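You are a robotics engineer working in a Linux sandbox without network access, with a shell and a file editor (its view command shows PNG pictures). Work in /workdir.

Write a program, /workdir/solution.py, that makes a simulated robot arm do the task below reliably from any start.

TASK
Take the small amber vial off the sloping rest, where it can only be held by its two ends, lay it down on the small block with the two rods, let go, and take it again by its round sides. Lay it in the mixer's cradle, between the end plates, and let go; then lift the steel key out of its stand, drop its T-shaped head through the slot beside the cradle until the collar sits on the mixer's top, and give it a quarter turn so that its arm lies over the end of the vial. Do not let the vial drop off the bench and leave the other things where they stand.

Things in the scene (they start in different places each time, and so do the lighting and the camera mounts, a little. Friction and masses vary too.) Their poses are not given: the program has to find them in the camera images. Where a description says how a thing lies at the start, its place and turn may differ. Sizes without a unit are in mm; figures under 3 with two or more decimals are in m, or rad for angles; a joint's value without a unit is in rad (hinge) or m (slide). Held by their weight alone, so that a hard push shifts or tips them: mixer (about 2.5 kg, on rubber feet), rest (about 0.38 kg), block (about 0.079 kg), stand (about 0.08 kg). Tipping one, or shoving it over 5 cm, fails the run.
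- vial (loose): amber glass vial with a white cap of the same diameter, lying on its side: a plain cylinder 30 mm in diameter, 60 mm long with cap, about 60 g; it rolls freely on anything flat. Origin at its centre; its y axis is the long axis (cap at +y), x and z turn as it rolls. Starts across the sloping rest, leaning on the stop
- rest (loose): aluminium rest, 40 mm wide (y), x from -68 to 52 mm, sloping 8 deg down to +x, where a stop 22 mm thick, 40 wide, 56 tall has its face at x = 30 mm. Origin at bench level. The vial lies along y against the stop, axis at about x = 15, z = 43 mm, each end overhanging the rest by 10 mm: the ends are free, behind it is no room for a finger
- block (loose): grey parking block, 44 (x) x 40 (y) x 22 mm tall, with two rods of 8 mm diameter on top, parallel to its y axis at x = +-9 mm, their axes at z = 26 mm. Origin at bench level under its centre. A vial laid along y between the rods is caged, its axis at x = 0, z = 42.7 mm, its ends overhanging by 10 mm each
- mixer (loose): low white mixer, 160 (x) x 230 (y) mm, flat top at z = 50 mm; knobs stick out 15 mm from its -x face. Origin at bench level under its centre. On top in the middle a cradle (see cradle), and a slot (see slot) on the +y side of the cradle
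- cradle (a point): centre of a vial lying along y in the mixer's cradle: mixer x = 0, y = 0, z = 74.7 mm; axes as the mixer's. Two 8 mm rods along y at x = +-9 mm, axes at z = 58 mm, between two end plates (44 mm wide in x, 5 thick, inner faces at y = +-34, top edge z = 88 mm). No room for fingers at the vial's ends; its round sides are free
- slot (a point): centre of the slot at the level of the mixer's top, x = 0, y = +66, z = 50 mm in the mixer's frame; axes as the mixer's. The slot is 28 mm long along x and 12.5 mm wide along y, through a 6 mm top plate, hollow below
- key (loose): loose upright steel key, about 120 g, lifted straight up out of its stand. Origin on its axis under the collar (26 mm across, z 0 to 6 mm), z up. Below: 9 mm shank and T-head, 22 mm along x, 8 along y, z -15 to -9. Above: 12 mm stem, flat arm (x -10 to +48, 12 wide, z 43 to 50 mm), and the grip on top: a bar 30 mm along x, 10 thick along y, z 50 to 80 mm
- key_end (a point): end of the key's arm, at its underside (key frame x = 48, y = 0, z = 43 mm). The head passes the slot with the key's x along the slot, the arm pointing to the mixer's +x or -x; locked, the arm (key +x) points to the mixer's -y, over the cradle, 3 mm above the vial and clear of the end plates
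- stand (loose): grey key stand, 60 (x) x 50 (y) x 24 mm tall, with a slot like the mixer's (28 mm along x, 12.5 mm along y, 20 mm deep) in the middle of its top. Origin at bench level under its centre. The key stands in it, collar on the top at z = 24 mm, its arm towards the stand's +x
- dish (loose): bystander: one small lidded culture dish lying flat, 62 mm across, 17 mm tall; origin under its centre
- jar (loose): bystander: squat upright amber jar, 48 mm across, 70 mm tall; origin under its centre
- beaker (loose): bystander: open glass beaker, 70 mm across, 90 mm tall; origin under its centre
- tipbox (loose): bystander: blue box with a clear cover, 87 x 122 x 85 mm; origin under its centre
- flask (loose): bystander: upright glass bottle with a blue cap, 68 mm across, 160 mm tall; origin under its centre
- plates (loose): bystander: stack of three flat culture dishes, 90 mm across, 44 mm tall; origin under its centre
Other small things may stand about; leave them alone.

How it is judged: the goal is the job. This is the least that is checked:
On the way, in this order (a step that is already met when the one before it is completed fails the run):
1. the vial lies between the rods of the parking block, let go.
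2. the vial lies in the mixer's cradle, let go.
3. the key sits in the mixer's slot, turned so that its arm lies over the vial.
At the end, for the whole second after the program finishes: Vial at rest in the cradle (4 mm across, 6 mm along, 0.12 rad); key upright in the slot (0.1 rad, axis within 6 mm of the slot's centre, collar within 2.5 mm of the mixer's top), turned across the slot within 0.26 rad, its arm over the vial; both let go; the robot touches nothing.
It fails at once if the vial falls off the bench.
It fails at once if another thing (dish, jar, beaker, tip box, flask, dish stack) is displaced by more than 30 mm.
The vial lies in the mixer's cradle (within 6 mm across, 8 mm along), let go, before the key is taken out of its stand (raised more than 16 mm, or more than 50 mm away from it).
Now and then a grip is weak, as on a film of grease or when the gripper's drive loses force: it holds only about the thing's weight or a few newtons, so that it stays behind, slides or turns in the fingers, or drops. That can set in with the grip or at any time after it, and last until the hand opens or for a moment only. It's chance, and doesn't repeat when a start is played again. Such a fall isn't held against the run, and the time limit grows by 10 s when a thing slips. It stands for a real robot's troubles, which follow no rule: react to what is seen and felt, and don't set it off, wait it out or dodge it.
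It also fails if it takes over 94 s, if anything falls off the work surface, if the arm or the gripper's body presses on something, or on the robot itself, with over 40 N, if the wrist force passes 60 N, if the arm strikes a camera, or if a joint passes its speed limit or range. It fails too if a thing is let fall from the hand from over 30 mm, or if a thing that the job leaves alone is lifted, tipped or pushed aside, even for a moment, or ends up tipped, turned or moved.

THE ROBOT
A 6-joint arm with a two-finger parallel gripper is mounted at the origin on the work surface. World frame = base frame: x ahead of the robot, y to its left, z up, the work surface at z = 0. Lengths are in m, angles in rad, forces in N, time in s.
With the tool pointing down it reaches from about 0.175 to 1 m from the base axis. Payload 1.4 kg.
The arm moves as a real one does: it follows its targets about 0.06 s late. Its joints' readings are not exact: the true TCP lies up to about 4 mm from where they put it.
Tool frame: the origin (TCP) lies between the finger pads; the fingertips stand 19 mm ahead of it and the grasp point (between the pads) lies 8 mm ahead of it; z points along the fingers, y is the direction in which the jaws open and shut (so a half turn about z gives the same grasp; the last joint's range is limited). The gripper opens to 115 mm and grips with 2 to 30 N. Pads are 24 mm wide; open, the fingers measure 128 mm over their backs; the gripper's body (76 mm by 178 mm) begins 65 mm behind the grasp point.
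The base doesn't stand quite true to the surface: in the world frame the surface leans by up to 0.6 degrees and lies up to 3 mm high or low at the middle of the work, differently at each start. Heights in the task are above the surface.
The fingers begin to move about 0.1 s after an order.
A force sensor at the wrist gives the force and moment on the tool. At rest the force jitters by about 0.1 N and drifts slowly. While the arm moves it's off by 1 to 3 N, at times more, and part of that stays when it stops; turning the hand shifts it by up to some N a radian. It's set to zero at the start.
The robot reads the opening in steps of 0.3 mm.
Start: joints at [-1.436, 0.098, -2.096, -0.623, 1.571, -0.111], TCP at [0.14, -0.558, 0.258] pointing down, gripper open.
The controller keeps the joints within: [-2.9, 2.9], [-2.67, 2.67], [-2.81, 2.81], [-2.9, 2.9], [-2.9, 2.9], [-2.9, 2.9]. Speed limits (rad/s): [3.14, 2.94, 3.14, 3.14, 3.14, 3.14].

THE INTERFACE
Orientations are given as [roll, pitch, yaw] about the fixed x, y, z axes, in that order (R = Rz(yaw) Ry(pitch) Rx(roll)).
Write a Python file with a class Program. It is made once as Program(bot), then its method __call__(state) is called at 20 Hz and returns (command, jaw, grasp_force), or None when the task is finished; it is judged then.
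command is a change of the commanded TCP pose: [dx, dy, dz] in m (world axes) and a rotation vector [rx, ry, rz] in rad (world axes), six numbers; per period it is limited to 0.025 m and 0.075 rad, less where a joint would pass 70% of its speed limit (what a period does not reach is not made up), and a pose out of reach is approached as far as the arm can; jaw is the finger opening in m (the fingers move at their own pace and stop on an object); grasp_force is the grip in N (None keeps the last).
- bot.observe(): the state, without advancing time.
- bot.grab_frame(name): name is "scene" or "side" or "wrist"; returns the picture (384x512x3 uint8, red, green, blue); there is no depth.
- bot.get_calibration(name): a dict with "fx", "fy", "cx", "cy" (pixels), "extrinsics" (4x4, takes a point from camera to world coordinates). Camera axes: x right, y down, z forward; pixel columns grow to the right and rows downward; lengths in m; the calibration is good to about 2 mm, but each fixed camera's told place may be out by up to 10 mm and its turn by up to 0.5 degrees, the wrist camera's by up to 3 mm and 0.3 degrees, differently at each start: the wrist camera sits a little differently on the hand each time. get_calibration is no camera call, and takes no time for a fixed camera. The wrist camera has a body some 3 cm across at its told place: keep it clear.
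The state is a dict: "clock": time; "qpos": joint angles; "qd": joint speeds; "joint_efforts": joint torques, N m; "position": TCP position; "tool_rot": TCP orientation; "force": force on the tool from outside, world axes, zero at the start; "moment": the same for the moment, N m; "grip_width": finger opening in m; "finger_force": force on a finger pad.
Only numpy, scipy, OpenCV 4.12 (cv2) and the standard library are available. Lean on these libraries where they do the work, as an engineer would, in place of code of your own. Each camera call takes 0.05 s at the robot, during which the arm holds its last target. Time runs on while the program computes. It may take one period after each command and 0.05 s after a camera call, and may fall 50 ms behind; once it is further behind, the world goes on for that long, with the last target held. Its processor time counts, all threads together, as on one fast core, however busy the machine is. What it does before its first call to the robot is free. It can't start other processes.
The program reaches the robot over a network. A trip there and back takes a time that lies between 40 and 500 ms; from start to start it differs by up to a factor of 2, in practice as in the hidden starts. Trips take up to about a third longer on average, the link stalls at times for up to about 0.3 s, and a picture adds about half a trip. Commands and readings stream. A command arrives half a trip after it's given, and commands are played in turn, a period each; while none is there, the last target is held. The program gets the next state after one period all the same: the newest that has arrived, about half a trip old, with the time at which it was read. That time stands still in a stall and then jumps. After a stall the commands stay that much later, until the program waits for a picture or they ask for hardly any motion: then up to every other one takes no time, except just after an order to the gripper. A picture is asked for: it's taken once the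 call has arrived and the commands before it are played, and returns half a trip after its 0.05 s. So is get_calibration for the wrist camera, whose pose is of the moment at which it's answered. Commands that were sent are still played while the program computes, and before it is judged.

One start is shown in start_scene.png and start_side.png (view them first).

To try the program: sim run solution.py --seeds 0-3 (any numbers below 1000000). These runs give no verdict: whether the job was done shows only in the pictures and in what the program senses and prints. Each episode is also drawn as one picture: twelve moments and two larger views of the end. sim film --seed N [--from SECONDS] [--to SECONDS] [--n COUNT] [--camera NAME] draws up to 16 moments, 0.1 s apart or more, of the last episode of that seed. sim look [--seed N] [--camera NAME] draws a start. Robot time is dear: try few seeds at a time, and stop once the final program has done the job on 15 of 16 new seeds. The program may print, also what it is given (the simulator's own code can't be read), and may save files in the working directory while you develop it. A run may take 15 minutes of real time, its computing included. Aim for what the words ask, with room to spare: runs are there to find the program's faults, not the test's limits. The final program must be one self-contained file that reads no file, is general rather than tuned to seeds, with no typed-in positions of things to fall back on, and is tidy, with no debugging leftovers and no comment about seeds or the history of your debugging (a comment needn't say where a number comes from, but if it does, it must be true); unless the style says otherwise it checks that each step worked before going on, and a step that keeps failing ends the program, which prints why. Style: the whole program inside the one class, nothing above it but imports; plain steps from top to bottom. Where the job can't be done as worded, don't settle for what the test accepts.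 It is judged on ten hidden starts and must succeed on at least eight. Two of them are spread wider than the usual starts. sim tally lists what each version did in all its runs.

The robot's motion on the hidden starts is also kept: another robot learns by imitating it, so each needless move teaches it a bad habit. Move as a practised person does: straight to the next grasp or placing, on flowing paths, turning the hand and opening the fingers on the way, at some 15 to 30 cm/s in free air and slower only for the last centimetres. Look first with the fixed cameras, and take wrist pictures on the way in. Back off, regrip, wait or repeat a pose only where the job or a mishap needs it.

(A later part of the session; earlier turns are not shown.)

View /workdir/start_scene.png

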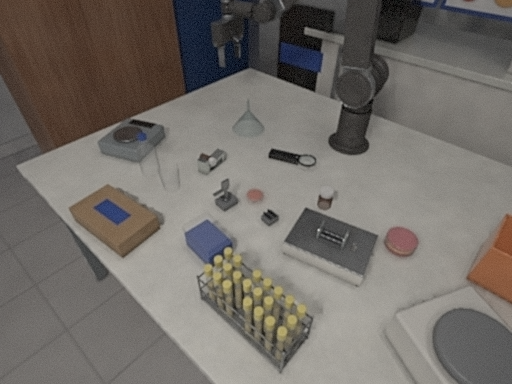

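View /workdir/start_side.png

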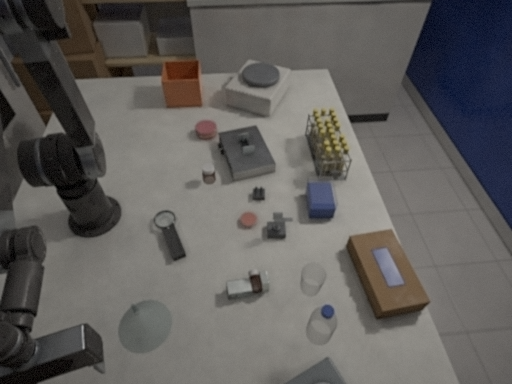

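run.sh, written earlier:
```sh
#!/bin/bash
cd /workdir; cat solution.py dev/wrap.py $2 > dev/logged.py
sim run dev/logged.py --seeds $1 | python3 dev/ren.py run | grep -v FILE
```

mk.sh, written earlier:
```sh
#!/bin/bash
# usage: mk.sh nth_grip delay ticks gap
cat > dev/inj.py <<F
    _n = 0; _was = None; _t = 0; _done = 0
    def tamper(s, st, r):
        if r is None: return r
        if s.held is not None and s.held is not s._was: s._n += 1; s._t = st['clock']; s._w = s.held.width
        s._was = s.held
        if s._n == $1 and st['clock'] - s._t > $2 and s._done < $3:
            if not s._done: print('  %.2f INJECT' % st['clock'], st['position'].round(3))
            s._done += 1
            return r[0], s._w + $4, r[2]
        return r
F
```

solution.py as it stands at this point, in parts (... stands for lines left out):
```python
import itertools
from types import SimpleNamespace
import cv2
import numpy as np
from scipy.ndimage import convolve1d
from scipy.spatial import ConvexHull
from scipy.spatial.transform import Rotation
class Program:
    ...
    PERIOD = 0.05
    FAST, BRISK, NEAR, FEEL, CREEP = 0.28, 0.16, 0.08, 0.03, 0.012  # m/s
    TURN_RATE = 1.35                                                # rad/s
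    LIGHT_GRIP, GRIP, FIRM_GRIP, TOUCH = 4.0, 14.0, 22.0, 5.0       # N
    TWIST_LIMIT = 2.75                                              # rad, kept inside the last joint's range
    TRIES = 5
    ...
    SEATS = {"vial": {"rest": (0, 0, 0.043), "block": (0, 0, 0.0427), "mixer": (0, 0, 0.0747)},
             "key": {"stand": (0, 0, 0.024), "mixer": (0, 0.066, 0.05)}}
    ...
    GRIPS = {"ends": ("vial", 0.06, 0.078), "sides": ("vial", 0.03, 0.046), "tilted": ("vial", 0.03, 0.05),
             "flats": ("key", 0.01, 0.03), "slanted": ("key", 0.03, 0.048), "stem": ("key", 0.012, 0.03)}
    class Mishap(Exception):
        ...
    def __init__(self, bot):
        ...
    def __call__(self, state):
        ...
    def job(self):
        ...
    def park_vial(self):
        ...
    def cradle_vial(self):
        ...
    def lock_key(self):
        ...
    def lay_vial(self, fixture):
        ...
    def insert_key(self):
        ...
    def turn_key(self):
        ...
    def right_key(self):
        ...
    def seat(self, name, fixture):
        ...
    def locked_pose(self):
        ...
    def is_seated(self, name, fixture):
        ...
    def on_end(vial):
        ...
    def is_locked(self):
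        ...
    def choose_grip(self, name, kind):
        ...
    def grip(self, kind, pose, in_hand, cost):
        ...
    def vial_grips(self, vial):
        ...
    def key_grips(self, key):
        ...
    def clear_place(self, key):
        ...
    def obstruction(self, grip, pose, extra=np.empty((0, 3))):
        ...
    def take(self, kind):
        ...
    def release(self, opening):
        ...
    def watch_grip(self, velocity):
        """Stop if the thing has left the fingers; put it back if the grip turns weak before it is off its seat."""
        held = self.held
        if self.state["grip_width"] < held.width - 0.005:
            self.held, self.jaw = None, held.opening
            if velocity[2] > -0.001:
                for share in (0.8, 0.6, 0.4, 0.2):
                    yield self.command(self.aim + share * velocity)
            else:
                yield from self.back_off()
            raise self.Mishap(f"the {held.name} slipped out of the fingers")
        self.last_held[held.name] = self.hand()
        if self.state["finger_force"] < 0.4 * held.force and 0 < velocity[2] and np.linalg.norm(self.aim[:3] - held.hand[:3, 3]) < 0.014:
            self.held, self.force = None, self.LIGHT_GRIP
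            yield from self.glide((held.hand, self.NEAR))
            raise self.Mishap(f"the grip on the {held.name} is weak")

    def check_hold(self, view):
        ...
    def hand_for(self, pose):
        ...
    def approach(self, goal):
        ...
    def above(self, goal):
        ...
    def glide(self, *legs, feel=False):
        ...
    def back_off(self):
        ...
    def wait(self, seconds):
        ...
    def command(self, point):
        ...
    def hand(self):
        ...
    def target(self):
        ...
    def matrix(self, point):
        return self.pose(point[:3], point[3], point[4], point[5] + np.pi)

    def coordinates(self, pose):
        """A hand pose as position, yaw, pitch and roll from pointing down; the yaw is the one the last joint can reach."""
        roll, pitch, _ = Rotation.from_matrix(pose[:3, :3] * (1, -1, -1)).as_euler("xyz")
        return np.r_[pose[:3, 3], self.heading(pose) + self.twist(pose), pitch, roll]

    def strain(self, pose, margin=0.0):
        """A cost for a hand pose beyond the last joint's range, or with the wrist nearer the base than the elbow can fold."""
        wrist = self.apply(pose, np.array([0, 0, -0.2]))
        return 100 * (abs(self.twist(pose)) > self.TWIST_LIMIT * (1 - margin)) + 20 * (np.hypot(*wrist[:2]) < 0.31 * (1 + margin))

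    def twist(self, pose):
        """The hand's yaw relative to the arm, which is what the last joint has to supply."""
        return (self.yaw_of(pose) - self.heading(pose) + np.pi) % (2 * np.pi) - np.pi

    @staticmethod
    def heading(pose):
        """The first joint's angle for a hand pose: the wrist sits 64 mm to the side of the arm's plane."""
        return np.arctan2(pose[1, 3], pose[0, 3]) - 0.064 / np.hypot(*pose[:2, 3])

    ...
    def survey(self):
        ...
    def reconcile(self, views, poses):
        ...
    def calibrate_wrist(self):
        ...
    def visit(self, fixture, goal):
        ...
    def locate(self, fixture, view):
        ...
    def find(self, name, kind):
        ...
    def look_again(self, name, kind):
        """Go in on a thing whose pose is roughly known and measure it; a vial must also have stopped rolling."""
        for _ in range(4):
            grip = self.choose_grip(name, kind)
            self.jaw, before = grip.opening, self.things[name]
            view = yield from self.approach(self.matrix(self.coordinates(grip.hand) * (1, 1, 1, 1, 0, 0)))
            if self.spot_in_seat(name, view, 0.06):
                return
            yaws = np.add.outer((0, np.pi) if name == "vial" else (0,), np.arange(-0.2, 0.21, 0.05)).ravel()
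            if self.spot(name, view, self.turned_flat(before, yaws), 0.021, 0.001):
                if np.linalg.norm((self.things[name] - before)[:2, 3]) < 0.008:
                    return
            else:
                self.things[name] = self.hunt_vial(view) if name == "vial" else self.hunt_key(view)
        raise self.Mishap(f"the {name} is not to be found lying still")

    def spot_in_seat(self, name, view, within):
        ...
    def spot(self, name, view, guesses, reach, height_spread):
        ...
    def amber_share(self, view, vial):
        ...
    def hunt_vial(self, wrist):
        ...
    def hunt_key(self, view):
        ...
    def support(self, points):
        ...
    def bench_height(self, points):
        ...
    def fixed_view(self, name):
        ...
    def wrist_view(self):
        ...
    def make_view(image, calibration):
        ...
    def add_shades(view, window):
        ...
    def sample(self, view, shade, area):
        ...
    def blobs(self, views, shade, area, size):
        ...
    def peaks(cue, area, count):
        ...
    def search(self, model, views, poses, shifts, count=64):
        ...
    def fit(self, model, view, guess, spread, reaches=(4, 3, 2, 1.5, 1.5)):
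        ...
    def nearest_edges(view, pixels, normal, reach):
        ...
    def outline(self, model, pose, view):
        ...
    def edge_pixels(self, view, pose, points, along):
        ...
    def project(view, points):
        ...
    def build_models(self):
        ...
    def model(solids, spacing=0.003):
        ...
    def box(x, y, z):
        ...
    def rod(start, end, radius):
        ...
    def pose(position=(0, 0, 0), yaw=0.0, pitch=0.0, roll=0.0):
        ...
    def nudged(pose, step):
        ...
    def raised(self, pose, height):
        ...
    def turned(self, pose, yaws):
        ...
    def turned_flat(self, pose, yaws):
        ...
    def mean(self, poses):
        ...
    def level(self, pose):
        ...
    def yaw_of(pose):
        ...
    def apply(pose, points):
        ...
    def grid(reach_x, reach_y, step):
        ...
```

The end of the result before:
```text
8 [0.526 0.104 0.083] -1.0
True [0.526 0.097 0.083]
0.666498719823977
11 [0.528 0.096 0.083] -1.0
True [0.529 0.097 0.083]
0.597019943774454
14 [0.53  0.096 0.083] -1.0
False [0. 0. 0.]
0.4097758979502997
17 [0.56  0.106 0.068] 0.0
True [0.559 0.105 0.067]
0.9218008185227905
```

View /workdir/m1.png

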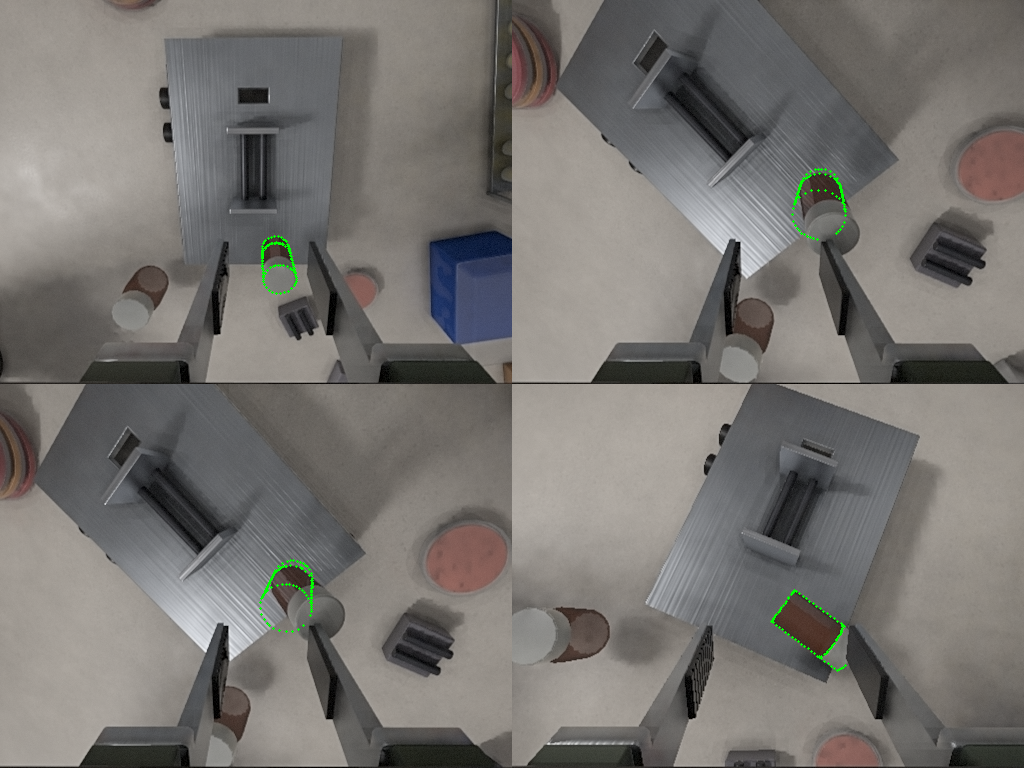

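```bash
cd /workdir && python3 - <<'E'
s=open('solution.py').read()
a='''            yaws = np.add.outer((0, np.pi) if name == "vial" else (0,), np.arange(-0.2, 0.21, 0.05)).ravel()
            if self.spot(name, view, self.turned_flat(before, yaws), 0.021, 0.001):
'''
b='''            guesses = [guess for pose in self.turned(before, (0, np.pi) if name == "vial" else (0,))
                       for guess in self.turned_flat(pose, np.arange(-0.2, 0.21, 0.05))]
            if self.spot(name, view, guesses, 0.021, 0.001):
'''
assert a in s
open('solution.py','w').write(s.replace(a,b))
E
cat > dev/inj_up.py <<'E'
    _up = False
    def cradle_vial(s):
        if not s._up:
            s._up = True
            lying = s.things['vial']
            spot = s.places['mixer'] @ s.pose((0.045, -0.08, 0.08))
            gs = s.vial_grips(spot @ s.pose(roll=np.pi/2))
            ih = gs[0].in_hand
            g = min((s.grip('tilted', lying @ s.pose(yaw=y), ih, 0) for y in (0, np.pi)), key=lambda g: abs(s.twist(g.hand)))
            g.loose = g.blocked = False
            s.choose_grip = lambda *a: g
            yield from s.glide((s.raised(s.target(), 0.07), s.BRISK))
            yield from s.take('sides')
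            del s.choose_grip
            goal = min(gs, key=lambda k: s.strain(k.hand) + abs(s.coordinates(k.hand)[3] - s.aim[3]) + 3*(k.hand[1,2] < 0.3)).hand
            yield from s.glide((s.raised(s.target(), 0.12), s.BRISK), (s.raised(goal, 0.08), s.BRISK), (s.raised(goal, 0.012), s.NEAR), (s.raised(goal, -0.008), s.CREEP), feel=True)
            yield from s.release(0.06)
            yield from s.glide((s.raised(s.target(), 0.09), s.NEAR))
            yield from s.glide((s.matrix(s.aim * (1,1,1,1,0,0)), s.NEAR))
            raise s.Mishap('TEST: stood up')
        yield from super().cradle_vial()
E
dev/run.sh 40 dev/inj_up.py; dev/mk.sh 3 1.0 4 0.004; dev/run.sh 20 dev/inj.py
```

```text
seed 40: stopped at 25.84 s: the arm or the gripper's body pressed on something with over 40 N (arm forearm on jar_c2) (25.84 s, 0.74 s of it while the program computed)
  peaks (forces smoothed over 0.04 s; joint_speed as a share of its limit): {'wrist_N': 27.15, 'joint_speed': 0.34}
  printed:
      4.08 rest True q=0.70 [-2.4 -6.4 -2.8] [-0.3 -0.3  0.9]
      4.08 spot vial True q=0.86 a=-1.00 at [ 644. -143.   41.] [0.4 0.2 0.5] [ 0.   0.  -0.3]
      4.08 take vial ends cost 0.00 ypr [-0.49 -0.   -0.01]
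      7.38 hold 0.91 0.92 [-0.2  0.   3. ] [-0.  0. -0.]
      7.38 block True q=0.83 [-2.5 -6.6 -0. ] [-0.  -0.2 -1.9]
      8.91 spot vial True q=0.85 a=-1.00 at [499. -75.  46.] [ 0.7 -0.4 -0.8] [ 0.1  0.  -0.8]
      9.76 take vial tilted cost 0.00 ypr [1.17 0.75 0.  ]
    20.4 s, cradle_vial: TEST: stood up
      21.57 spot vial False q=0.65 a=0.00 at [604. 253.  73.] [ 1.3 -5.5 -0.1] [-0.  -0.  -0.1]
      23.05 spot vial True q=0.85 a=-1.00 at [636. 181.  79.] [2.2 0.3 0.4] [-0.1 17.1  0.2]
      23.05 take vial tilted cost 6.44 ypr [ 0.1  -0.82 -0.  ]
seed 40 drawn, picture: /workdir/pics/film_58_40.png
1 run
seed 20: ran (29.46 s, 0.68 s of it while the program computed)
  peaks (forces smoothed over 0.04 s; joint_speed as a share of its limit): {'wrist_N': 8.47, 'joint_speed': 0.43}
  printed:
      3.67 rest True q=0.76 [ 2.1  7.1 -3.4] [ 0.1 -0.1 -0.3]
      3.67 spot vial True q=0.87 a=-1.00 at [ 607. -231.   40.] [ 0.3 -0.2  0.8] [-0.   0.   0.1]
      3.67 take vial ends cost 0.00 ypr [ 0.1 -0.   0. ]
      6.96 hold 0.90 0.93 [-0.1 -0.   3.9] [-0.   0.1 -0. ]
      6.96 block True q=0.79 [-4.3  1.8 -0. ] [ 0.  -0.3  0.7]
      8.53 spot vial True q=0.89 a=-1.00 at [ 452. -251.   44.] [ 0.3 -0.   0.7] [-0.1 -0.  -0.2]
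      8.53 take vial sides cost 0.16 ypr [ 1.33  0.   -0.  ]
      13.28 hold 0.82 0.82 [-0.   0.3  1.8] [-0.1 -0.  -0. ]
      13.28 mixer True q=0.77 [0.3 4.5 2.2] [-0.2 -0.6  0.3]
      14.86 spot vial True q=0.85 a=-1.00 at [516. 181.  76.] [-0.5  0.   0.1] [ 0.1  0.  -0.2]
      16.98 stand True q=0.74 [ 2.2 -0.2 -0.1] [-0.3 -0.3  0.9]
      16.98 spot key True q=0.76 a=-1.00 at [ 423. -122.   22.] [-0.1 -0.1 -0.2] [-0.1 -0.2  0.3]
      16.98 take key flats cost 0.00 ypr [ 0.32 -0.01 -0.01]
    19.1 s, lock_key: the key slipped out of the fingers
      19.43 INJECT [ 0.423 -0.113  0.196]
      19.61 spot key True q=0.79 a=-1.00 at [ 421. -121.   22.] [-1.6  1.7 -0. ] [-0.6 -0.   0.5]
      19.61 take key flats cost 0.00 ypr [ 0.32 -0.01 -0.02]
      23.58 hold 0.74 0.74 [ 0.2  0.  -0.1] [-0.1 -0.1  0. ]
      23.58 mixer True q=0.78 [ 0.2 -0.1  0. ] [-0.2 -0.1  0.1]
      27.35 spot key True q=0.79 a=-1.00 at [515. 246.  49.] [ 0.2  0.3 -1.6] [-0.1  0.1 11.3]
seed 20 drawn, picture: /workdir/pics/film_59_20.png
1 run
```

View /workdir/pics/film_58_40.png

```bash
cd /workdir && cat dev/log.py; python3 dev/log.py 20 17.6 19.7; python3 - <<'E'
import pickle,numpy as np
r=pickle.load(open('data/run_40.pkl','rb'))
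for st,aim,jaw,h in r['log'][::14]: print('%.1f'%st['clock'],np.round(st['qpos'],2),np.round(st['position'],3),np.round(aim[3:],2),h)
E
```

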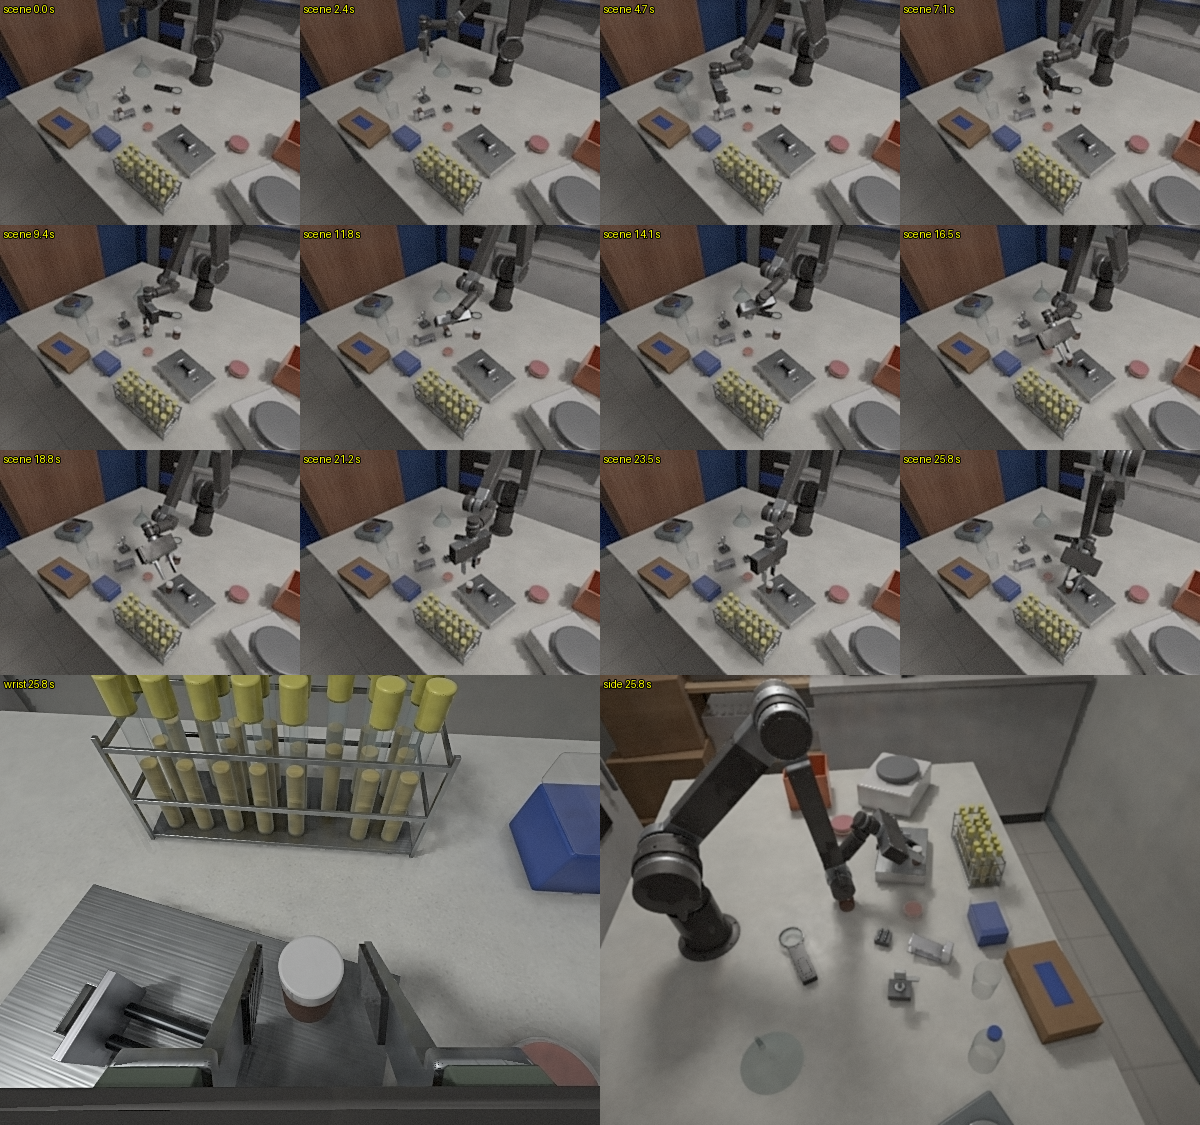

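```text
import sys,pickle,numpy as np
np.set_printoptions(suppress=True,linewidth=200)
rec=pickle.load(open('data/run_%s.pkl'%sys.argv[1],'rb'))
a=list(map(float,sys.argv[2:]))
for lo,hi in zip(a[::2],a[1::2]):
  print()
  for st,aim,jaw,held in rec['log']:
    if lo<=st['clock']<=hi: print('%.2f'%st['clock'],(st['position']*1000).round(1),((st['position']-aim[:3])*1000).round(1),'yaw %.2f'%st['tool_rot'][2],'F',st['force'].round(1),'M',st['moment'].round(2),'w %.1f %.0f ff %.1f'%(st['grip_width']*1000,jaw*1000,st['finger_force']),held)

17.63 [ 421.  -121.2  118.3] [-0.8  0.4 15.4] yaw 0.32 F [ 0.  -1.2  0.1] M [ 0.01 -0.   -0.  ] w 29.8 30 ff 0.0 None
17.68 [ 421.2 -121.6  111.4] [-0.6  0.1 11.4] yaw 0.32 F [ 0.1 -0.6 -0. ] M [ 0.   -0.01 -0.  ] w 29.8 30 ff 0.0 None
17.73 [ 421.1 -121.6  105.5] [-0.7  0.   7.5] yaw 0.32 F [-0.1 -1.3 -0.1] M [-0.01 -0.01 -0.01] w 29.8 30 ff 0.0 None
17.77 [ 420.9 -121.5  101.4] [-0.9  0.1  4.6] yaw 0.32 F [-0.4 -0.9 -0.1] M [ 0.01 -0.01 -0.01] w 29.8 30 ff 0.0 None
17.84 [ 420.6 -121.3   96.9] [-1.3  0.3  0.6] yaw 0.32 F [-0.4 -0.8 -0.7] M [ 0.01  0.   -0.01] w 29.8 30 ff 0.0 None
17.89 [ 420.6 -121.3   95.1] [-1.2  0.3 -1. ] yaw 0.32 F [-0.3 -1.  -0.7] M [ 0.01  0.   -0.01] w 29.8 30 ff 0.0 None
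17.93 [ 420.8 -121.4   94.6] [-1.   0.2 -1.5] yaw 0.32 F [-0.4 -0.8 -0.3] M [ 0.02  0.01 -0.02] w 29.8 30 ff 0.0 None
17.98 [ 421.2 -121.6   94.8] [-0.6 -0.  -1.3] yaw 0.32 F [-0.4 -0.8  0.1] M [ 0.01 -0.   -0.01] w 29.8 0 ff 0.0 None
18.03 [ 421.5 -121.7   95.1] [-0.3 -0.1 -0.9] yaw 0.32 F [-0.5 -0.8 -0.1] M [ 0.02  0.01 -0.  ] w 29.8 0 ff 0.0 None
18.09 [ 421.7 -121.8   95.6] [-0.2 -0.2 -0.5] yaw 0.32 F [-0.6 -0.9  0. ] M [ 0.02 -0.   -0.01] w 29.8 0 ff 0.0 None
18.14 [ 421.8 -121.9   96. ] [-0.  -0.3 -0.1] yaw 0.32 F [-0.6 -0.8  0. ] M [ 0.    0.01 -0.01] w 29.8 0 ff 0.0 None
18.18 [ 421.9 -121.9   96.2] [ 0.1 -0.3  0.1] yaw 0.32 F [-0.6 -0.8 -0.1] M [ 0.01  0.   -0.01] w 27.4 0 ff 0.0 None
18.23 [ 422.  -121.9   96.3] [ 0.1 -0.3  0.2] yaw 0.32 F [-0.6 -0.8  0. ] M [ 0.01  0.   -0.02] w 21.2 0 ff 0.0 None
18.28 [ 422.  -122.    96.3] [ 0.1 -0.3  0.2] yaw 0.32 F [-0.5 -0.8 -0.1] M [ 0.   -0.   -0.02] w 13.9 0 ff 0.0 None
18.33 [ 421.9 -121.9   96.2] [ 0.1 -0.3  0.2] yaw 0.32 F [-0.3 -0.9 -0.9] M [-0.01 -0.02 -0.01] w 10.1 0 ff 14.0 None
18.38 [ 421.9 -121.9   96.2] [ 0.1 -0.3  0. ] yaw 0.32 F [-0.4 -0.9 -0.3] M [-0.01 -0.05 -0.01] w 10.1 0 ff 14.0 key
18.44 [ 421.9 -121.9   96.2] [ 0.  -0.3 -0.7] yaw 0.32 F [-0.3 -0.9 -0.3] M [-0.01 -0.04 -0.01] w 10.1 0 ff 14.0 key
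18.48 [ 421.9 -121.9   96.2] [ 0.  -0.3 -2.5] yaw 0.32 F [-0.4 -0.8 -0.3] M [-0.01 -0.04 -0.01] w 10.1 0 ff 14.0 key
18.53 [ 421.9 -121.9   96.2] [ 0.  -0.3 -6. ] yaw 0.32 F [-0.5 -0.9 -0.4] M [-0.   -0.01 -0.01] w 10.1 0 ff 7.7 key
18.58 [ 421.7 -121.8   96.2] [ -0.1  -0.2 -11.7] yaw 0.32 F [-0.3 -0.9 -0.6] M [-0.03 -0.03 -0.02] w 10.1 0 ff 5.9 key
18.63 [ 421.2 -121.5   96.6] [ -0.7   0.1 -19.4] yaw 0.32 F [-0.4 -0.8 -1.1] M [-0.02 -0.03 -0.01] w 10.1 0 ff 5.7 key
18.69 [ 420.2 -121.1   98.8] [ -1.6   0.5 -27.5] yaw 0.32 F [-0.4 -1.2 -1.6] M [-0.02 -0.02 -0.01] w 10.1 0 ff 5.6 key
18.73 [ 419.6 -120.9  102.2] [ -2.3   0.8 -36.1] yaw 0.32 F [-0.7 -1.  -1.8] M [-0.03 -0.02 -0.01] w 10.1 0 ff 5.6 key
18.78 [ 418.9 -120.5  108.6] [ -3.    0.9 -42.6] yaw 0.32 F [-0.4 -0.9 -1.7] M [-0.04 -0.04 -0.01] w 10.1 0 ff 5.6 key
18.84 [ 418.5 -120.3  119.6] [ -3.6   0.1 -44.4] yaw 0.32 F [-0.6 -0.8 -1.1] M [ 0.02 -0.01 -0.01] w 10.1 0 ff 5.6 key
18.89 [ 418.7 -120.4  131.7] [ -4.1  -2.4 -43.6] yaw 0.32 F [-0.3 -0.8 -1.2] M [ 0.01 -0.   -0.02] w 5.2 0 ff 0.0 key
18.93 [ 419.1 -120.6  143.3] [ -4.1  -4.6 -41.1] yaw 0.32 F [ 0.1 -0.8 -0.9] M [-0.    0.01 -0.  ] w 2.1 30 ff 0.0 None
18.99 [ 420.3 -120.2  160.4] [ -3.3  -5.7 -30.9] yaw 0.32 F [-0.4 -1.5  0.2] M [-0.02  0.01 -0.01] w 0.7 30 ff 0.0 None
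19.03 [ 421.4 -119.1  172. ] [ -2.4  -5.5 -23.8] yaw 0.32 F [-0.9 -1.1  1.1] M [ 0.    0.01 -0.01] w 0.3 30 ff 0.0 None
19.08 [ 423.  -117.3  184.3] [ -1.   -4.3 -13.8] yaw 0.32 F [-0.7 -0.4  1.3] M [ 0.03  0.01 -0.01] w 0.3 30 ff 0.0 None
19.13 [ 424.1 -115.7  193.5] [ 0.1 -2.6 -4.7] yaw 0.31 F [-0.7 -0.9  0.9] M [ 0.02  0.01 -0.02] w 3.1 30 ff 0.0 None
19.19 [ 424.8 -114.4  200.1] [ 0.9 -1.3  1.9] yaw 0.31 F [-0.1 -0.9  0.8] M [ 0.03  0.   -0.  ] w 10.4 30 ff 0.0 None
19.24 [ 425.  -113.7  202.4] [ 1.  -0.6  4.2] yaw 0.31 F [-0.1 -0.7  0.4] M [ 0.02  0.   -0.  ] w 17.7 30 ff 0.0 None
19.28 [ 424.8 -113.5  202.1] [ 0.9 -0.4  3.9] yaw 0.31 F [-0.2 -0.8  0.4] M [ 0.02  0.01 -0.01] w 23.9 30 ff 0.0 None
19.33 [ 424.4 -113.3  200.3] [ 0.4 -0.2  2.1] yaw 0.31 F [-0.4 -1.   0.4] M [ 0.02 -0.01 -0.01] w 27.8 30 ff 0.0 None
19.38 [ 423.7 -113.   198. ] [-0.2  0.  -0.2] yaw 0.31 F [-0.9 -0.8  0.1] M [ 0.02  0.01 -0.  ] w 29.1 30 ff 0.0 None
19.43 [ 423.2 -112.8  196.3] [-0.8  0.2 -1.8] yaw 0.31 F [-0.6 -0.8 -0.1] M [ 0.01  0.   -0.01] w 29.8 30 ff 0.0 None
19.48 [ 423.  -112.7  195.5] [-0.3  0.2 -0.8] yaw 0.31 F [-0.7 -0.9 -0.3] M [ 0.01  0.   -0.01] w 29.8 30 ff 0.0 None
19.66 [ 423.  -112.8  195.3] [-0.3  0.3 -0.3] yaw 0.31 F [-0.7 -0.8 -0.1] M [ 0.01  0.01 -0.01] w 24.6 30 ff 0.0 None
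0.0 [-1.44  0.1  -2.1  -0.62  1.57 -0.11] [ 0.14  -0.558  0.257] [-1.32  0.    0.  ] None
1.7 [-1.28  0.05 -2.2  -0.68  1.57 -0.08] [ 0.215 -0.495  0.239] [-1.12  0.    0.  ] None
2.4 [-0.92  0.08 -2.28 -0.79  1.57  0.02] [ 0.364 -0.373  0.204] [-0.87  0.    0.  ] None
3.1 [-0.57  0.25 -2.18 -0.86  1.57  0.11] [ 0.512 -0.25   0.167] [-0.61  0.    0.  ] None
3.8 [-0.34  0.44 -1.99 -0.86  1.57  0.16] [ 0.63  -0.154  0.141] [-0.5  0.   0. ] None
4.7 [-0.31  0.53 -1.96 -0.93  1.56  0.18] [ 0.644 -0.143  0.103] [-0.49 -0.   -0.01] None
5.5 [-0.31  0.64 -1.96 -1.04  1.56  0.18] [ 0.645 -0.143  0.051] [-0.49 -0.   -0.01] None
6.2 [-0.31  0.58 -1.96 -0.97  1.56  0.18] [ 0.643 -0.143  0.081] [-0.48 -0.   -0.01] vial
6.8 [-0.28  0.25 -2.3  -0.99  1.57  0.08] [ 0.52  -0.083  0.135] [-0.35 -0.   -0.  ] vial
7.8 [-0.27  0.23 -2.37 -1.04  1.57  0.09] [ 0.496 -0.07   0.129] [-0.38 -0.   -0.  ] vial
8.5 [-0.28  0.46 -2.37 -1.27  1.57  0.11] [ 0.499 -0.075  0.055] [-0.38 -0.   -0.  ] None
9.4 [-0.28  0.4  -2.38 -1.2   1.57  0.11] [ 0.494 -0.074  0.069] [-0.38 -0.   -0.  ] None
10.1 [-0.28  0.24 -2.37 -1.03  1.57  0.09] [ 0.494 -0.074  0.123] [-0.25  0.06 -0.  ] None
10.8 [-0.23  0.27 -2.22 -0.67  1.47 -0.39] [ 0.498 -0.071  0.115] [ 0.34  0.35 -0.  ] None
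11.5 [-0.11  0.34 -2.15 -0.54  1.16 -0.79] [ 0.501 -0.068  0.106] [ 0.94  0.63 -0.  ] None
12.2 [-0.01  0.47 -2.21 -0.77  0.89 -1.07] [ 0.503 -0.064  0.068] [1.17 0.75 0.  ] None
12.9 [-0.01  0.51 -2.21 -0.81  0.89 -1.07] [ 0.504 -0.064  0.055] [1.17 0.75 0.  ] vial
13.6 [-0.01  0.37 -2.21 -0.67  0.89 -1.07] [ 0.503 -0.064  0.112] [1.17 0.75 0.  ] vial
14.3 [-0.01  0.21 -2.19 -0.66  1.14 -1.18] [ 0.527 -0.022  0.175] [1.23 0.28 0.  ] vial
15.0 [-0.05  0.26 -2.19 -0.93  1.76 -1.32] [0.578 0.074 0.174] [ 1.3  -0.38  0.  ] vial
15.7 [-0.06  0.49 -2.13 -1.21  2.35 -1.34] [0.626 0.16  0.167] [ 1.35 -0.82  0.  ] vial
16.4 [-0.06  0.64 -2.11 -1.35  2.38 -1.34] [0.628 0.163 0.112] [ 1.35 -0.82  0.  ] vial
17.1 [-0.06  0.68 -2.11 -1.38  2.38 -1.34] [0.628 0.163 0.096] [ 1.35 -0.82  0.  ] vial
17.8 [-0.06  0.68 -2.11 -1.38  2.38 -1.34] [0.628 0.163 0.095] [ 1.35 -0.82  0.  ] None
18.5 [-0.06  0.57 -2.12 -1.29  2.38 -1.34] [0.628 0.163 0.14 ] [ 1.35 -0.82  0.  ] None
19.2 [-0.06  0.46 -2.12 -1.18  2.38 -1.34] [0.628 0.163 0.186] [ 1.35 -0.82  0.  ] None
19.9 [ 0.03  0.38 -2.07 -1.    2.01 -1.29] [0.628 0.164 0.186] [ 1.35 -0.25  0.  ] None
20.6 [ 0.16  0.36 -1.96 -0.76  1.57 -1.19] [0.628 0.164 0.186] [1.35 0.   0.  ] None
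22.3 [ 0.16  0.33 -1.95 -0.7   1.57 -1.19] [0.629 0.163 0.21 ] [1.37 0.   0.  ] None
23.2 [ 0.16  0.43 -1.97 -0.83  1.57 -1.41] [0.633 0.168 0.154] [ 1.56 -0.01 -0.  ] None
23.9 [ 0.11  0.44 -2.03 -1.01  1.76 -1.08] [0.632 0.172 0.148] [ 1.04 -0.3  -0.  ] None
24.6 [ 0.1   0.59 -2.16 -1.66  1.82 -0.46] [0.63  0.175 0.138] [ 0.46 -0.62 -0.  ] None
```

```bash
cd /workdir && python3 - <<'E'
import pickle,numpy as np,glob,itertools
for f in sorted(glob.glob('data/run_*.pkl')):
    r=pickle.load(open(f,'rb')); out=[]
    for h,g in itertools.groupby(r['log'],key=lambda x:x[3]):
        if h:
            ff=[x[0]['finger_force'] for x in g]; out.append('%s %.1f/%.1f(%d)'%(h,ff[0],min(ff),np.argmin(ff)))
    print(f,out)
E
```

```text
data/run_0.pkl ['vial 14.0/14.0(17)', 'vial 14.0/14.0(23)', 'key 14.0/14.0(114)']
data/run_1.pkl ['vial 14.0/14.0(65)', 'vial 14.0/14.0(2)', 'key 14.0/14.0(112)']
data/run_11.pkl ['vial 14.0/14.0(23)', 'vial 13.9/13.9(17)', 'key 14.0/14.0(104)']
data/run_13.pkl ['vial 20.0/20.0(23)', 'vial 20.0/20.0(33)', 'key 20.0/20.0(110)']
data/run_14.pkl ['vial 14.0/13.9(56)', 'vial 14.0/14.0(20)', 'key 14.0/14.0(103)']
data/run_15.pkl ['vial 14.0/6.5(63)', 'vial 14.0/14.0(65)', 'key 14.0/0.0(24)', 'key 22.0/22.0(156)', 'key 14.0/14.0(12)']
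data/run_18.pkl ['vial 14.0/4.1(15)', 'vial 14.0/7.8(3)', 'vial 14.0/0.0(27)', 'vial 14.0/13.9(90)', 'vial 14.0/14.0(21)', 'key 14.0/14.0(112)']
data/run_2.pkl ['vial 14.0/14.0(23)', 'vial 14.0/14.0(71)', 'key 14.0/14.0(100)']
data/run_20.pkl ['vial 14.0/14.0(52)', 'vial 14.0/14.0(71)', 'key 14.0/0.0(10)', 'key 14.0/14.0(105)']
data/run_29.pkl ['vial 14.0/13.9(56)', 'vial 14.0/14.0(11)', 'key 14.0/14.0(106)']
data/run_3.pkl ['vial 14.0/0.0(22)', 'vial 14.0/6.1(4)', 'vial 14.0/14.0(48)', 'vial 14.0/14.0(20)', 'key 14.0/11.4(42)']
data/run_4.pkl ['vial 14.0/14.0(61)', 'vial 14.0/14.0(58)', 'key 14.0/0.0(11)']
data/run_40.pkl ['vial 14.0/3.4(32)', 'vial 14.0/5.6(17)']
data/run_5.pkl ['vial 14.0/14.0(16)', 'vial 14.0/14.0(26)', 'key 14.0/14.0(117)']
data/run_6.pkl ['vial 14.0/0.0(11)']
data/run_7.pkl ['vial 14.0/14.0(14)', 'vial 14.0/14.0(54)', 'key 14.0/14.0(107)']
data/run_8.pkl ['vial 14.0/0.0(22)', 'vial 14.0/14.0(49)', 'vial 14.0/14.0(57)', 'key 14.0/8.4(10)']
```

```bash
cd /workdir && python3 - <<'E'
import pickle,numpy as np,glob,itertools
for s in (15,18,3,40,8,4,6):
    r=pickle.load(open('data/run_%d.pkl'%s,'rb'))
    for h,g in itertools.groupby(r['log'],key=lambda x:x[3]):
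        g=list(g)
        if h and min(x[0]['finger_force'] for x in g)<13:
            print(s,h,'%.1f'%g[0][0]['clock'],' '.join('%.0f'%x[0]['finger_force'] for x in g)); print('     z',' '.join('%.0f'%(1000*x[0]['position'][2]) for x in g[::3]))
E
```

```text
15 vial 5.6 14 14 14 14 14 14 14 14 14 14 14 14 14 14 14 14 14 14 14 14 14 14 14 14 14 14 14 14 14 14 14 14 14 14 14 14 14 14 14 14 14 14 14 14 14 14 14 14 14 14 14 14 14 14 14 14 14 14 14 14 14 14 8 6
     z 52 52 55 74 113 147 153 150 150 152 146 147 149 148 148 143 124 99 77 73 61 57
15 key 19.9 14 14 14 14 14 14 14 14 14 14 14 14 14 14 14 14 14 14 14 14 14 14 14 14 0 0 0 0 0 0
     z 95 95 98 116 155 192 202 199 198 199
18 vial 5.2 14 14 14 14 14 14 14 14 6 4 4 4 4 4 4 4 4 4 4 4 14 14 14 14 14 14 14 14 14 14 14 14 14 14 14 14 14 14 14 14 14 14 14 14 14 14 14 14 14 14 14 14 14
     z 54 54 56 68 106 136 139 136 136 135 134 134 132 121 100 78 65 58
18 vial 10.6 14 14 14 8
     z 56 56
18 vial 12.6 14 14 14 14 14 14 14 14 14 14 14 14 14 14 14 14 14 14 14 14 14 14 14 14 14 14 14 0 0 0 0 0 0
     z 55 55 56 72 106 143 152 149 148 149 148
3 vial 4.5 14 14 14 14 14 14 14 14 14 14 14 14 14 14 14 14 14 14 14 14 14 14 0 0 0 0 0 0
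     z 50 50 54 74 112 138 138 136 135 134
3 vial 12.4 14 14 14 14 6
     z 23 23
3 key 35.3 14 14 14 14 14 14 14 14 14 14 14 14 14 14 14 14 14 14 14 14 14 14 14 14 14 14 14 14 14 14 14 14 14 14 14 14 14 14 14 14 14 13 11 14 14 14 14 14 14 14 14 14 14 14 14 14 14 14 14 14 14 14 14 14 14 14 14 14 14 14 14 14 14 14 14 14 14 14 14 14 14 14 14 14 14 14 14 14 14 14 14 14 14 14 14 14 14 14 14 14 14 14 14 14 14 14 14 14 14 14 14 14 14 14 14 14 14 14 14 14 14 14 14 14
     z 95 95 97 117 155 192 202 199 198 198 199 199 199 198 198 198 198 198 198 198 198 197 196 192 175 159 149 141 136 132 127 127 127 127 127 127 127 127 127 127 127 127
40 vial 5.6 14 14 14 14 14 14 14 14 14 14 14 14 14 14 14 14 14 14 14 14 14 14 14 14 14 14 14 14 14 14 14 14 3 14 14 14 14 14 14 14 14 14 14 14 14 14 14 14 14 14 14 14
     z 52 52 53 71 108 136 137 135 135 135 135 134 133 126 102 77 63 55
40 vial 12.9 14 14 14 14 14 14 14 14 14 14 14 14 14 14 14 14 14 6 14 14 14 14 14 14 14 14 14 14 14 14 14 14 14 14 14 14 14 14 14 14 14 14 14 14 14 14 14 14 14 14 14 14 14 14 14 14 14 14 14 14 14 14 14 14 14 14 14 14 14 14 14 14 14 14 14 14 14 14 14 14 14 14 14 14 14 14 14
     z 55 55 56 70 95 120 144 164 175 176 175 176 175 175 174 174 174 174 172 164 154 142 130 117 106 100 100 98 96
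8 vial 5.5 14 14 14 14 14 14 14 14 14 14 14 14 14 14 14 14 14 14 14 14 14 14 0 0 0 0 0 0
     z 52 52 55 74 111 138 138 135 135 136
8 key 26.9 14 14 14 14 14 14 14 14 14 14 8 14 14 14 14 14 14 14 14 14 14 14 14 14 14 14 14 14 14 14 14 14 14 14 14 14 14 14 14 14 14 14 14 14 14 14 14 14 14 14 14 14 14 14 14 14 14 14 14 14 14 14 14 14 14 14 14 14 14 14 14 14 14 14 14 14 14 14 14 14 14 14 14 14 14 14 14 14 14 14 14 14 14 14 14 14 14 14 14 14 14 14 14 14 14 14 14 14 14
     z 96 96 96 108 142 183 201 199 198 198 198 198 198 198 198 197 197 196 191 174 158 148 141 136 132 127 126 126 126 126 126 126 126 126 126 126 126
4 key 19.9 14 14 14 4 3 3 3 3 3 3 3 0
     z 98 98 100 116
6 vial 5.4 14 14 11 3 2 2 2 2 2 2 1 0
     z 53 53 55 68
```

```bash
cd /workdir && python3 - <<'E'
s=open('solution.py').read()
def rep(a,b,n=1):
    global s
    assert s.count(a)==n,(a,s.count(a))
    s=s.replace(a,b)
i=s.index('    def strain(');j=s.index('    def twist(')
s=s[:i]+'''    def strain(self, pose, margin=0.0):
        """A cost for hand poses that the arm takes badly or not at all."""
        wrist = self.apply(pose, np.array([0, 0, -0.2]))[:2]
        twisted = abs(self.twist(pose)) > self.TWIST_LIMIT * (1 - margin)
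        folded = np.linalg.norm(wrist) < 0.31 * (1 + margin)
        outward = pose[:2, 2] @ wrist / np.linalg.norm(wrist)  # fingers that point away from the base bring the forearm low
        return 100 * twisted + 20 * folded + 60 * max(outward - 0.2 * (1 - margin), 0)

'''+s[j:]
rep('0.4 * held.force','0.6 * held.force')
open('solution.py','w').write(s)
E
dev/run.sh 40 dev/inj_up.py; dev/run.sh 20,21 dev/inj.py
```

```text
seed 40: ran (53.55 s, 0.76 s of it while the program computed)
  peaks (forces smoothed over 0.04 s; joint_speed as a share of its limit): {'wrist_N': 15.0, 'joint_speed': 0.43}
  printed:
      4.01 rest True q=0.70 [-2.5 -6.3 -3. ] [-0.3 -0.2  0.9]
      4.01 spot vial True q=0.86 a=-1.00 at [ 644. -143.   41.] [0.4 0.2 0.5] [ 0.   0.  -0.3]
      4.01 take vial ends cost 0.00 ypr [-0.49 -0.   -0.01]
      7.32 hold 0.91 0.92 [-0.2  0.   3.2] [-0.   0.1  0. ]
      7.32 block True q=0.85 [-2.5 -6.6  0.1] [-0.  -0.2 -1.9]
      8.96 spot vial True q=0.87 a=-1.00 at [497. -75.  44.] [ 0.2 -0.1  0.6] [-0.1 -0.  -0.2]
      9.81 take vial tilted cost 0.00 ypr [ 1.18  0.75 -0.  ]
    20.6 s, cradle_vial: TEST: stood up
      21.69 spot vial False q=0.63 a=0.00 at [605. 258.  73.] [ 1.1 -1.2 -0.3] [-0.  -0.  -1.4]
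      23.04 spot vial True q=0.85 a=-1.00 at [633. 168.  79.] [ 1.3 -0.3 -3.5] [  0.1   5.8 179.7]
      23.04 take vial tilted cost 5.62 ypr [ 2.   -0.82 -0.  ]
      29.18 hold 0.89 0.89 [-0.2 -0.6 -1.7] [ 1. -0.  0.]
      29.18 block True q=0.86 [ 2.2 -1.7  2.1] [ 0.4 -0.   0.2]
      31.08 spot vial False q=0.91 a=0.00 at [500. -77.  46.] [ 3.   1.7 -1.1] [ 0.2 -0.   0.3]
    31.1 s, cradle_vial: the vial does not lie between the rods of the block
      31.46 spot vial False q=0.83 a=0.00 at [499. -79.  46.] [ 2.7 -0.4  2.2] [-0.2  0.   0.1]
      33.58 spot vial False q=0.38 a=0.00 at [ 640. -141.   40.] [-4.6 -0.3 -0. ] [   0.   -0. -179.]
      33.58 spot vial True q=0.88 a=-1.00 at [500. -79.  43.] [ 3.9 -0.6 -0.1] [ 0.2  0.  -0.1]
      34.56 spot vial True q=0.84 a=-1.00 at [501. -81.  44.] [ 5.4 -2.1  1. ] [-0.  -0.   0.2]
      34.56 take vial sides cost 0.00 ypr [ 1.19 -0.01 -0.  ]
      38.52 hold 0.83 0.83 [-0.2  1.6  2.1] [-0.   0.   0.1]
      38.52 mixer True q=0.81 [-2.7 -5.7  3.3] [-0.2 -0.1  0.5]
      40.12 spot vial True q=0.89 a=-1.00 at [600. 255.  77.] [-0.3 -0.1 -0.2] [ 0.3 -0.   0.1]
      42.90 stand True q=0.75 [-3.7 -6.9 -0.2] [-0.3 -0.1  1.8]
      42.90 spot key True q=0.76 a=-1.00 at [ 523. -245.   22.] [-0.2 -0.3 -0.2] [-0.2 -0.   0.2]
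      42.90 take key flats cost 0.00 ypr [-0.16 -0.   -0.01]
      47.62 hold 0.84 0.85 [-0.3  0.1  0.9] [-0.  -0.2  0. ]
      47.62 mixer True q=0.78 [ 0.2  0.3 -0.6] [-0.3  0.   0.3]
      51.41 spot key True q=0.82 a=-1.00 at [615. 318.  51.] [0.9 0.9 0.3] [-0.2 -0.1 12.7]
seed 40 drawn, picture: /workdir/pics/film_60_40.png
1 run
seed 20: ran (48.28 s, 5.18 s of it while the program computed)
  peaks (forces smoothed over 0.04 s; joint_speed as a share of its limit): {'wrist_N': 14.42, 'joint_speed': 0.46}
  printed:
      3.62 rest True q=0.76 [ 2.   7.  -3.5] [ 0.1 -0.1 -0.3]
      3.62 spot vial True q=0.86 a=-1.00 at [ 607. -231.   40.] [ 0.3 -0.2  0.9] [-0.   0.   0.1]
      3.62 take vial ends cost 0.00 ypr [ 0.1 -0.   0. ]
      6.96 hold 0.90 0.93 [-0.2 -0.   3.9] [-0.   0.1 -0. ]
      6.96 block True q=0.79 [-4.4  1.8 -0.2] [ 0.  -0.2  0.5]
      8.49 spot vial True q=0.88 a=-1.00 at [ 452. -251.   44.] [0.3 0.  0.8] [-0.1  0.  -0.1]
      8.49 take vial sides cost 0.16 ypr [1.33 0.   0.  ]
      13.22 hold 0.82 0.82 [-0.   0.3  1.8] [-0.1 -0.  -0. ]
      13.22 mixer True q=0.78 [0.3 4.5 2.2] [-0.2 -0.5  0.3]
      14.81 spot vial True q=0.86 a=-1.00 at [516. 181.  76.] [-0.6  0.1  0.1] [ 0.1  0.  -0.2]
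      16.94 stand True q=0.75 [2.2 0.  0. ] [-0.2 -0.3  1. ]
      16.94 spot key True q=0.70 a=-1.00 at [ 427. -120.   22.] [ 4.4  0.7 -0.1] [-0.1 -0.  -0.4]
      16.94 take key flats cost 0.00 ypr [ 0.31 -0.   -0.01]
      19.40 INJECT [ 0.446 -0.032  0.198]
    20.1 s, lock_key: the key slipped out of the fingers
      21.62 spot key False q=0.19 a=-1.00 at [513. 252.  50.] [ 1.5 -5.6 -0. ] [-0.1 -0.1 70.8]
      25.16 spot key True q=0.60 a=-1.00 at [513. -20.  14.] [ 5.2 -0.3 -1. ] [  0.1 -14.7  -1.3]
      25.16 take key stem cost 5.25 ypr [2.25 0.11 0.  ]
    26.9 s, lock_key: a finger met something on the way down to the key
      28.82 spot key False q=0.27 a=-1.00 at [ 420. -127.   22.] [-3.8 -4.   0. ] [-0. -0. -0.]
      31.22 spot key True q=0.66 a=-1.00 at [517. -19.  14.] [ 3.2 -0.4 -0.2] [  0.1 -13.1  -1.6]
      31.22 take key stem cost 5.60 ypr [2.29 0.11 0.  ]
    33.3 s, lock_key: a finger met something on the way down to the key
      35.50 spot key False q=0.27 a=-1.00 at [ 421. -126.   22.] [-2.6 -3.6  0. ] [-0.  -0.1  1.1]
      37.84 spot key True q=0.64 a=-1.00 at [519. -19.  13.] [-0.5 -0.2  0.1] [ 0.1 -9.7 -1.3]
      37.84 take key stem cost 5.71 ypr [ 2.31  0.11 -0.  ]
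    39.9 s, lock_key: a finger met something on the way down to the key
      41.92 spot key False q=0.38 a=-1.00 at [ 425. -126.   22.] [ 0.9 -4.4 -0.1] [-0.  -0.   0.2]
      44.37 spot key True q=0.64 a=-1.00 at [520. -19.  14.] [ 3.6 -0.2 -0.6] [  0.1 -13.8  -1.6]
      44.37 take key stem cost 5.84 ypr [2.33 0.11 0.  ]
    46.2 s, lock_key: a finger met something on the way down to the key
    Giving up: lock_key failed 5 times.
seed 21: ran (58.65 s, 1.89 s of it while the program computed)
  peaks (forces smoothed over 0.04 s; joint_speed as a share of its limit): {'wrist_N': 12.69, 'joint_speed': 0.45}
  printed:
      3.88 rest True q=0.68 [2.4 9.4 1.3] [-0.1  0.   0.8]
      3.88 spot vial True q=0.88 a=-1.00 at [ 648. -220.   44.] [-0.2  2.  -0.2] [-0.   0.   0.7]
      3.88 take vial ends cost 0.00 ypr [-0.57  0.   -0.  ]
      7.16 hold 0.91 0.91 [-0.5 -0.   1.2] [-0.  0. -0.]
      7.16 block True q=0.80 [5.4 2.  1.1] [-0.  -0.  -1.2]
      8.82 spot vial True q=0.72 a=-1.00 at [617. -18.  47.] [ 3.4 -0.4  0.2] [ 0.1  0.  -0.9]
      8.82 take vial sides cost 0.16 ypr [ 1.74 -0.    0.  ]
      13.40 hold 0.89 0.89 [-0.1  0.4 -1.5] [ 0.8 -0.  -0. ]
      13.40 mixer True q=0.83 [2.6 2.8 0.6] [-0.1 -0.   0.4]
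      14.92 spot vial True q=0.86 a=-1.00 at [558. 256.  77.] [-0.4 -0.4  0.1] [ 0.3  0.  -0. ]
      17.03 stand True q=0.73 [2.5 0.2 0.5] [-0.4  0.1 -2.2]
      17.03 spot key True q=0.66 a=-1.00 at [439. -25.  25.] [ 0.3 -0.3 -0.2] [-0.3 -0.2  0.7]
      17.03 take key flats cost 0.00 ypr [ 0.22 -0.   -0.01]
      19.44 INJECT [0.464 0.045 0.199]
    20.1 s, lock_key: the key slipped out of the fingers
      21.70 spot key False q=0.20 a=-1.00 at [571. 325.  51.] [ 0.8 -4.7 -0.1] [-0.   0.1 53.6]
      25.38 spot key True q=0.79 a=-1.00 at [533.  57.  15.] [0.2 0.7 0.8] [ -0.2 -10.8  -1.2]
      25.38 take key stem cost 4.54 ypr [2.4  0.11 0.01]
      38.98 spot key True q=0.67 a=-1.00 at [678. 158.  16.] [4.8 0.3 0.9] [ -0.  -13.7  -1.5]
      38.98 take key slanted cost 1.60 ypr [ 1.4  -0.76 -0.01]
      45.49 hold 0.51 0.51 [-0.5 -0.1  0. ] [ 0.6 -0.  -0. ]
      45.49 mixer True q=0.87 [-0.2  0.7 -0.8] [0.2 0.3 0. ]
    46.9 s: the key's head caught on the slot's rim
      47.74 hold 0.55 0.51 [-0.4  0.   0.2] [ 0.7 -0.   0. ]
      47.74 mixer True q=0.87 [-1.1 -1.1 -1.2] [-0.2  0.2 -0. ]
      53.23 spot key True q=0.74 a=-1.00 at [568. 322.  49.] [ 2.1 -2.   0.1] [0.7 0.  0.4]
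      53.23 take key flats cost 0.47 ypr [-0.19  0.01 -0.01]
      56.53 spot key True q=0.70 a=-1.00 at [568. 320.  48.] [ 0.7 -1.7 -0.9] [ 0.4 -0.  11.3]
seed 20 drawn, picture: /workdir/pics/film_62_20.png
seed 21 drawn, picture: /workdir/pics/film_62_21.png
2 run
```

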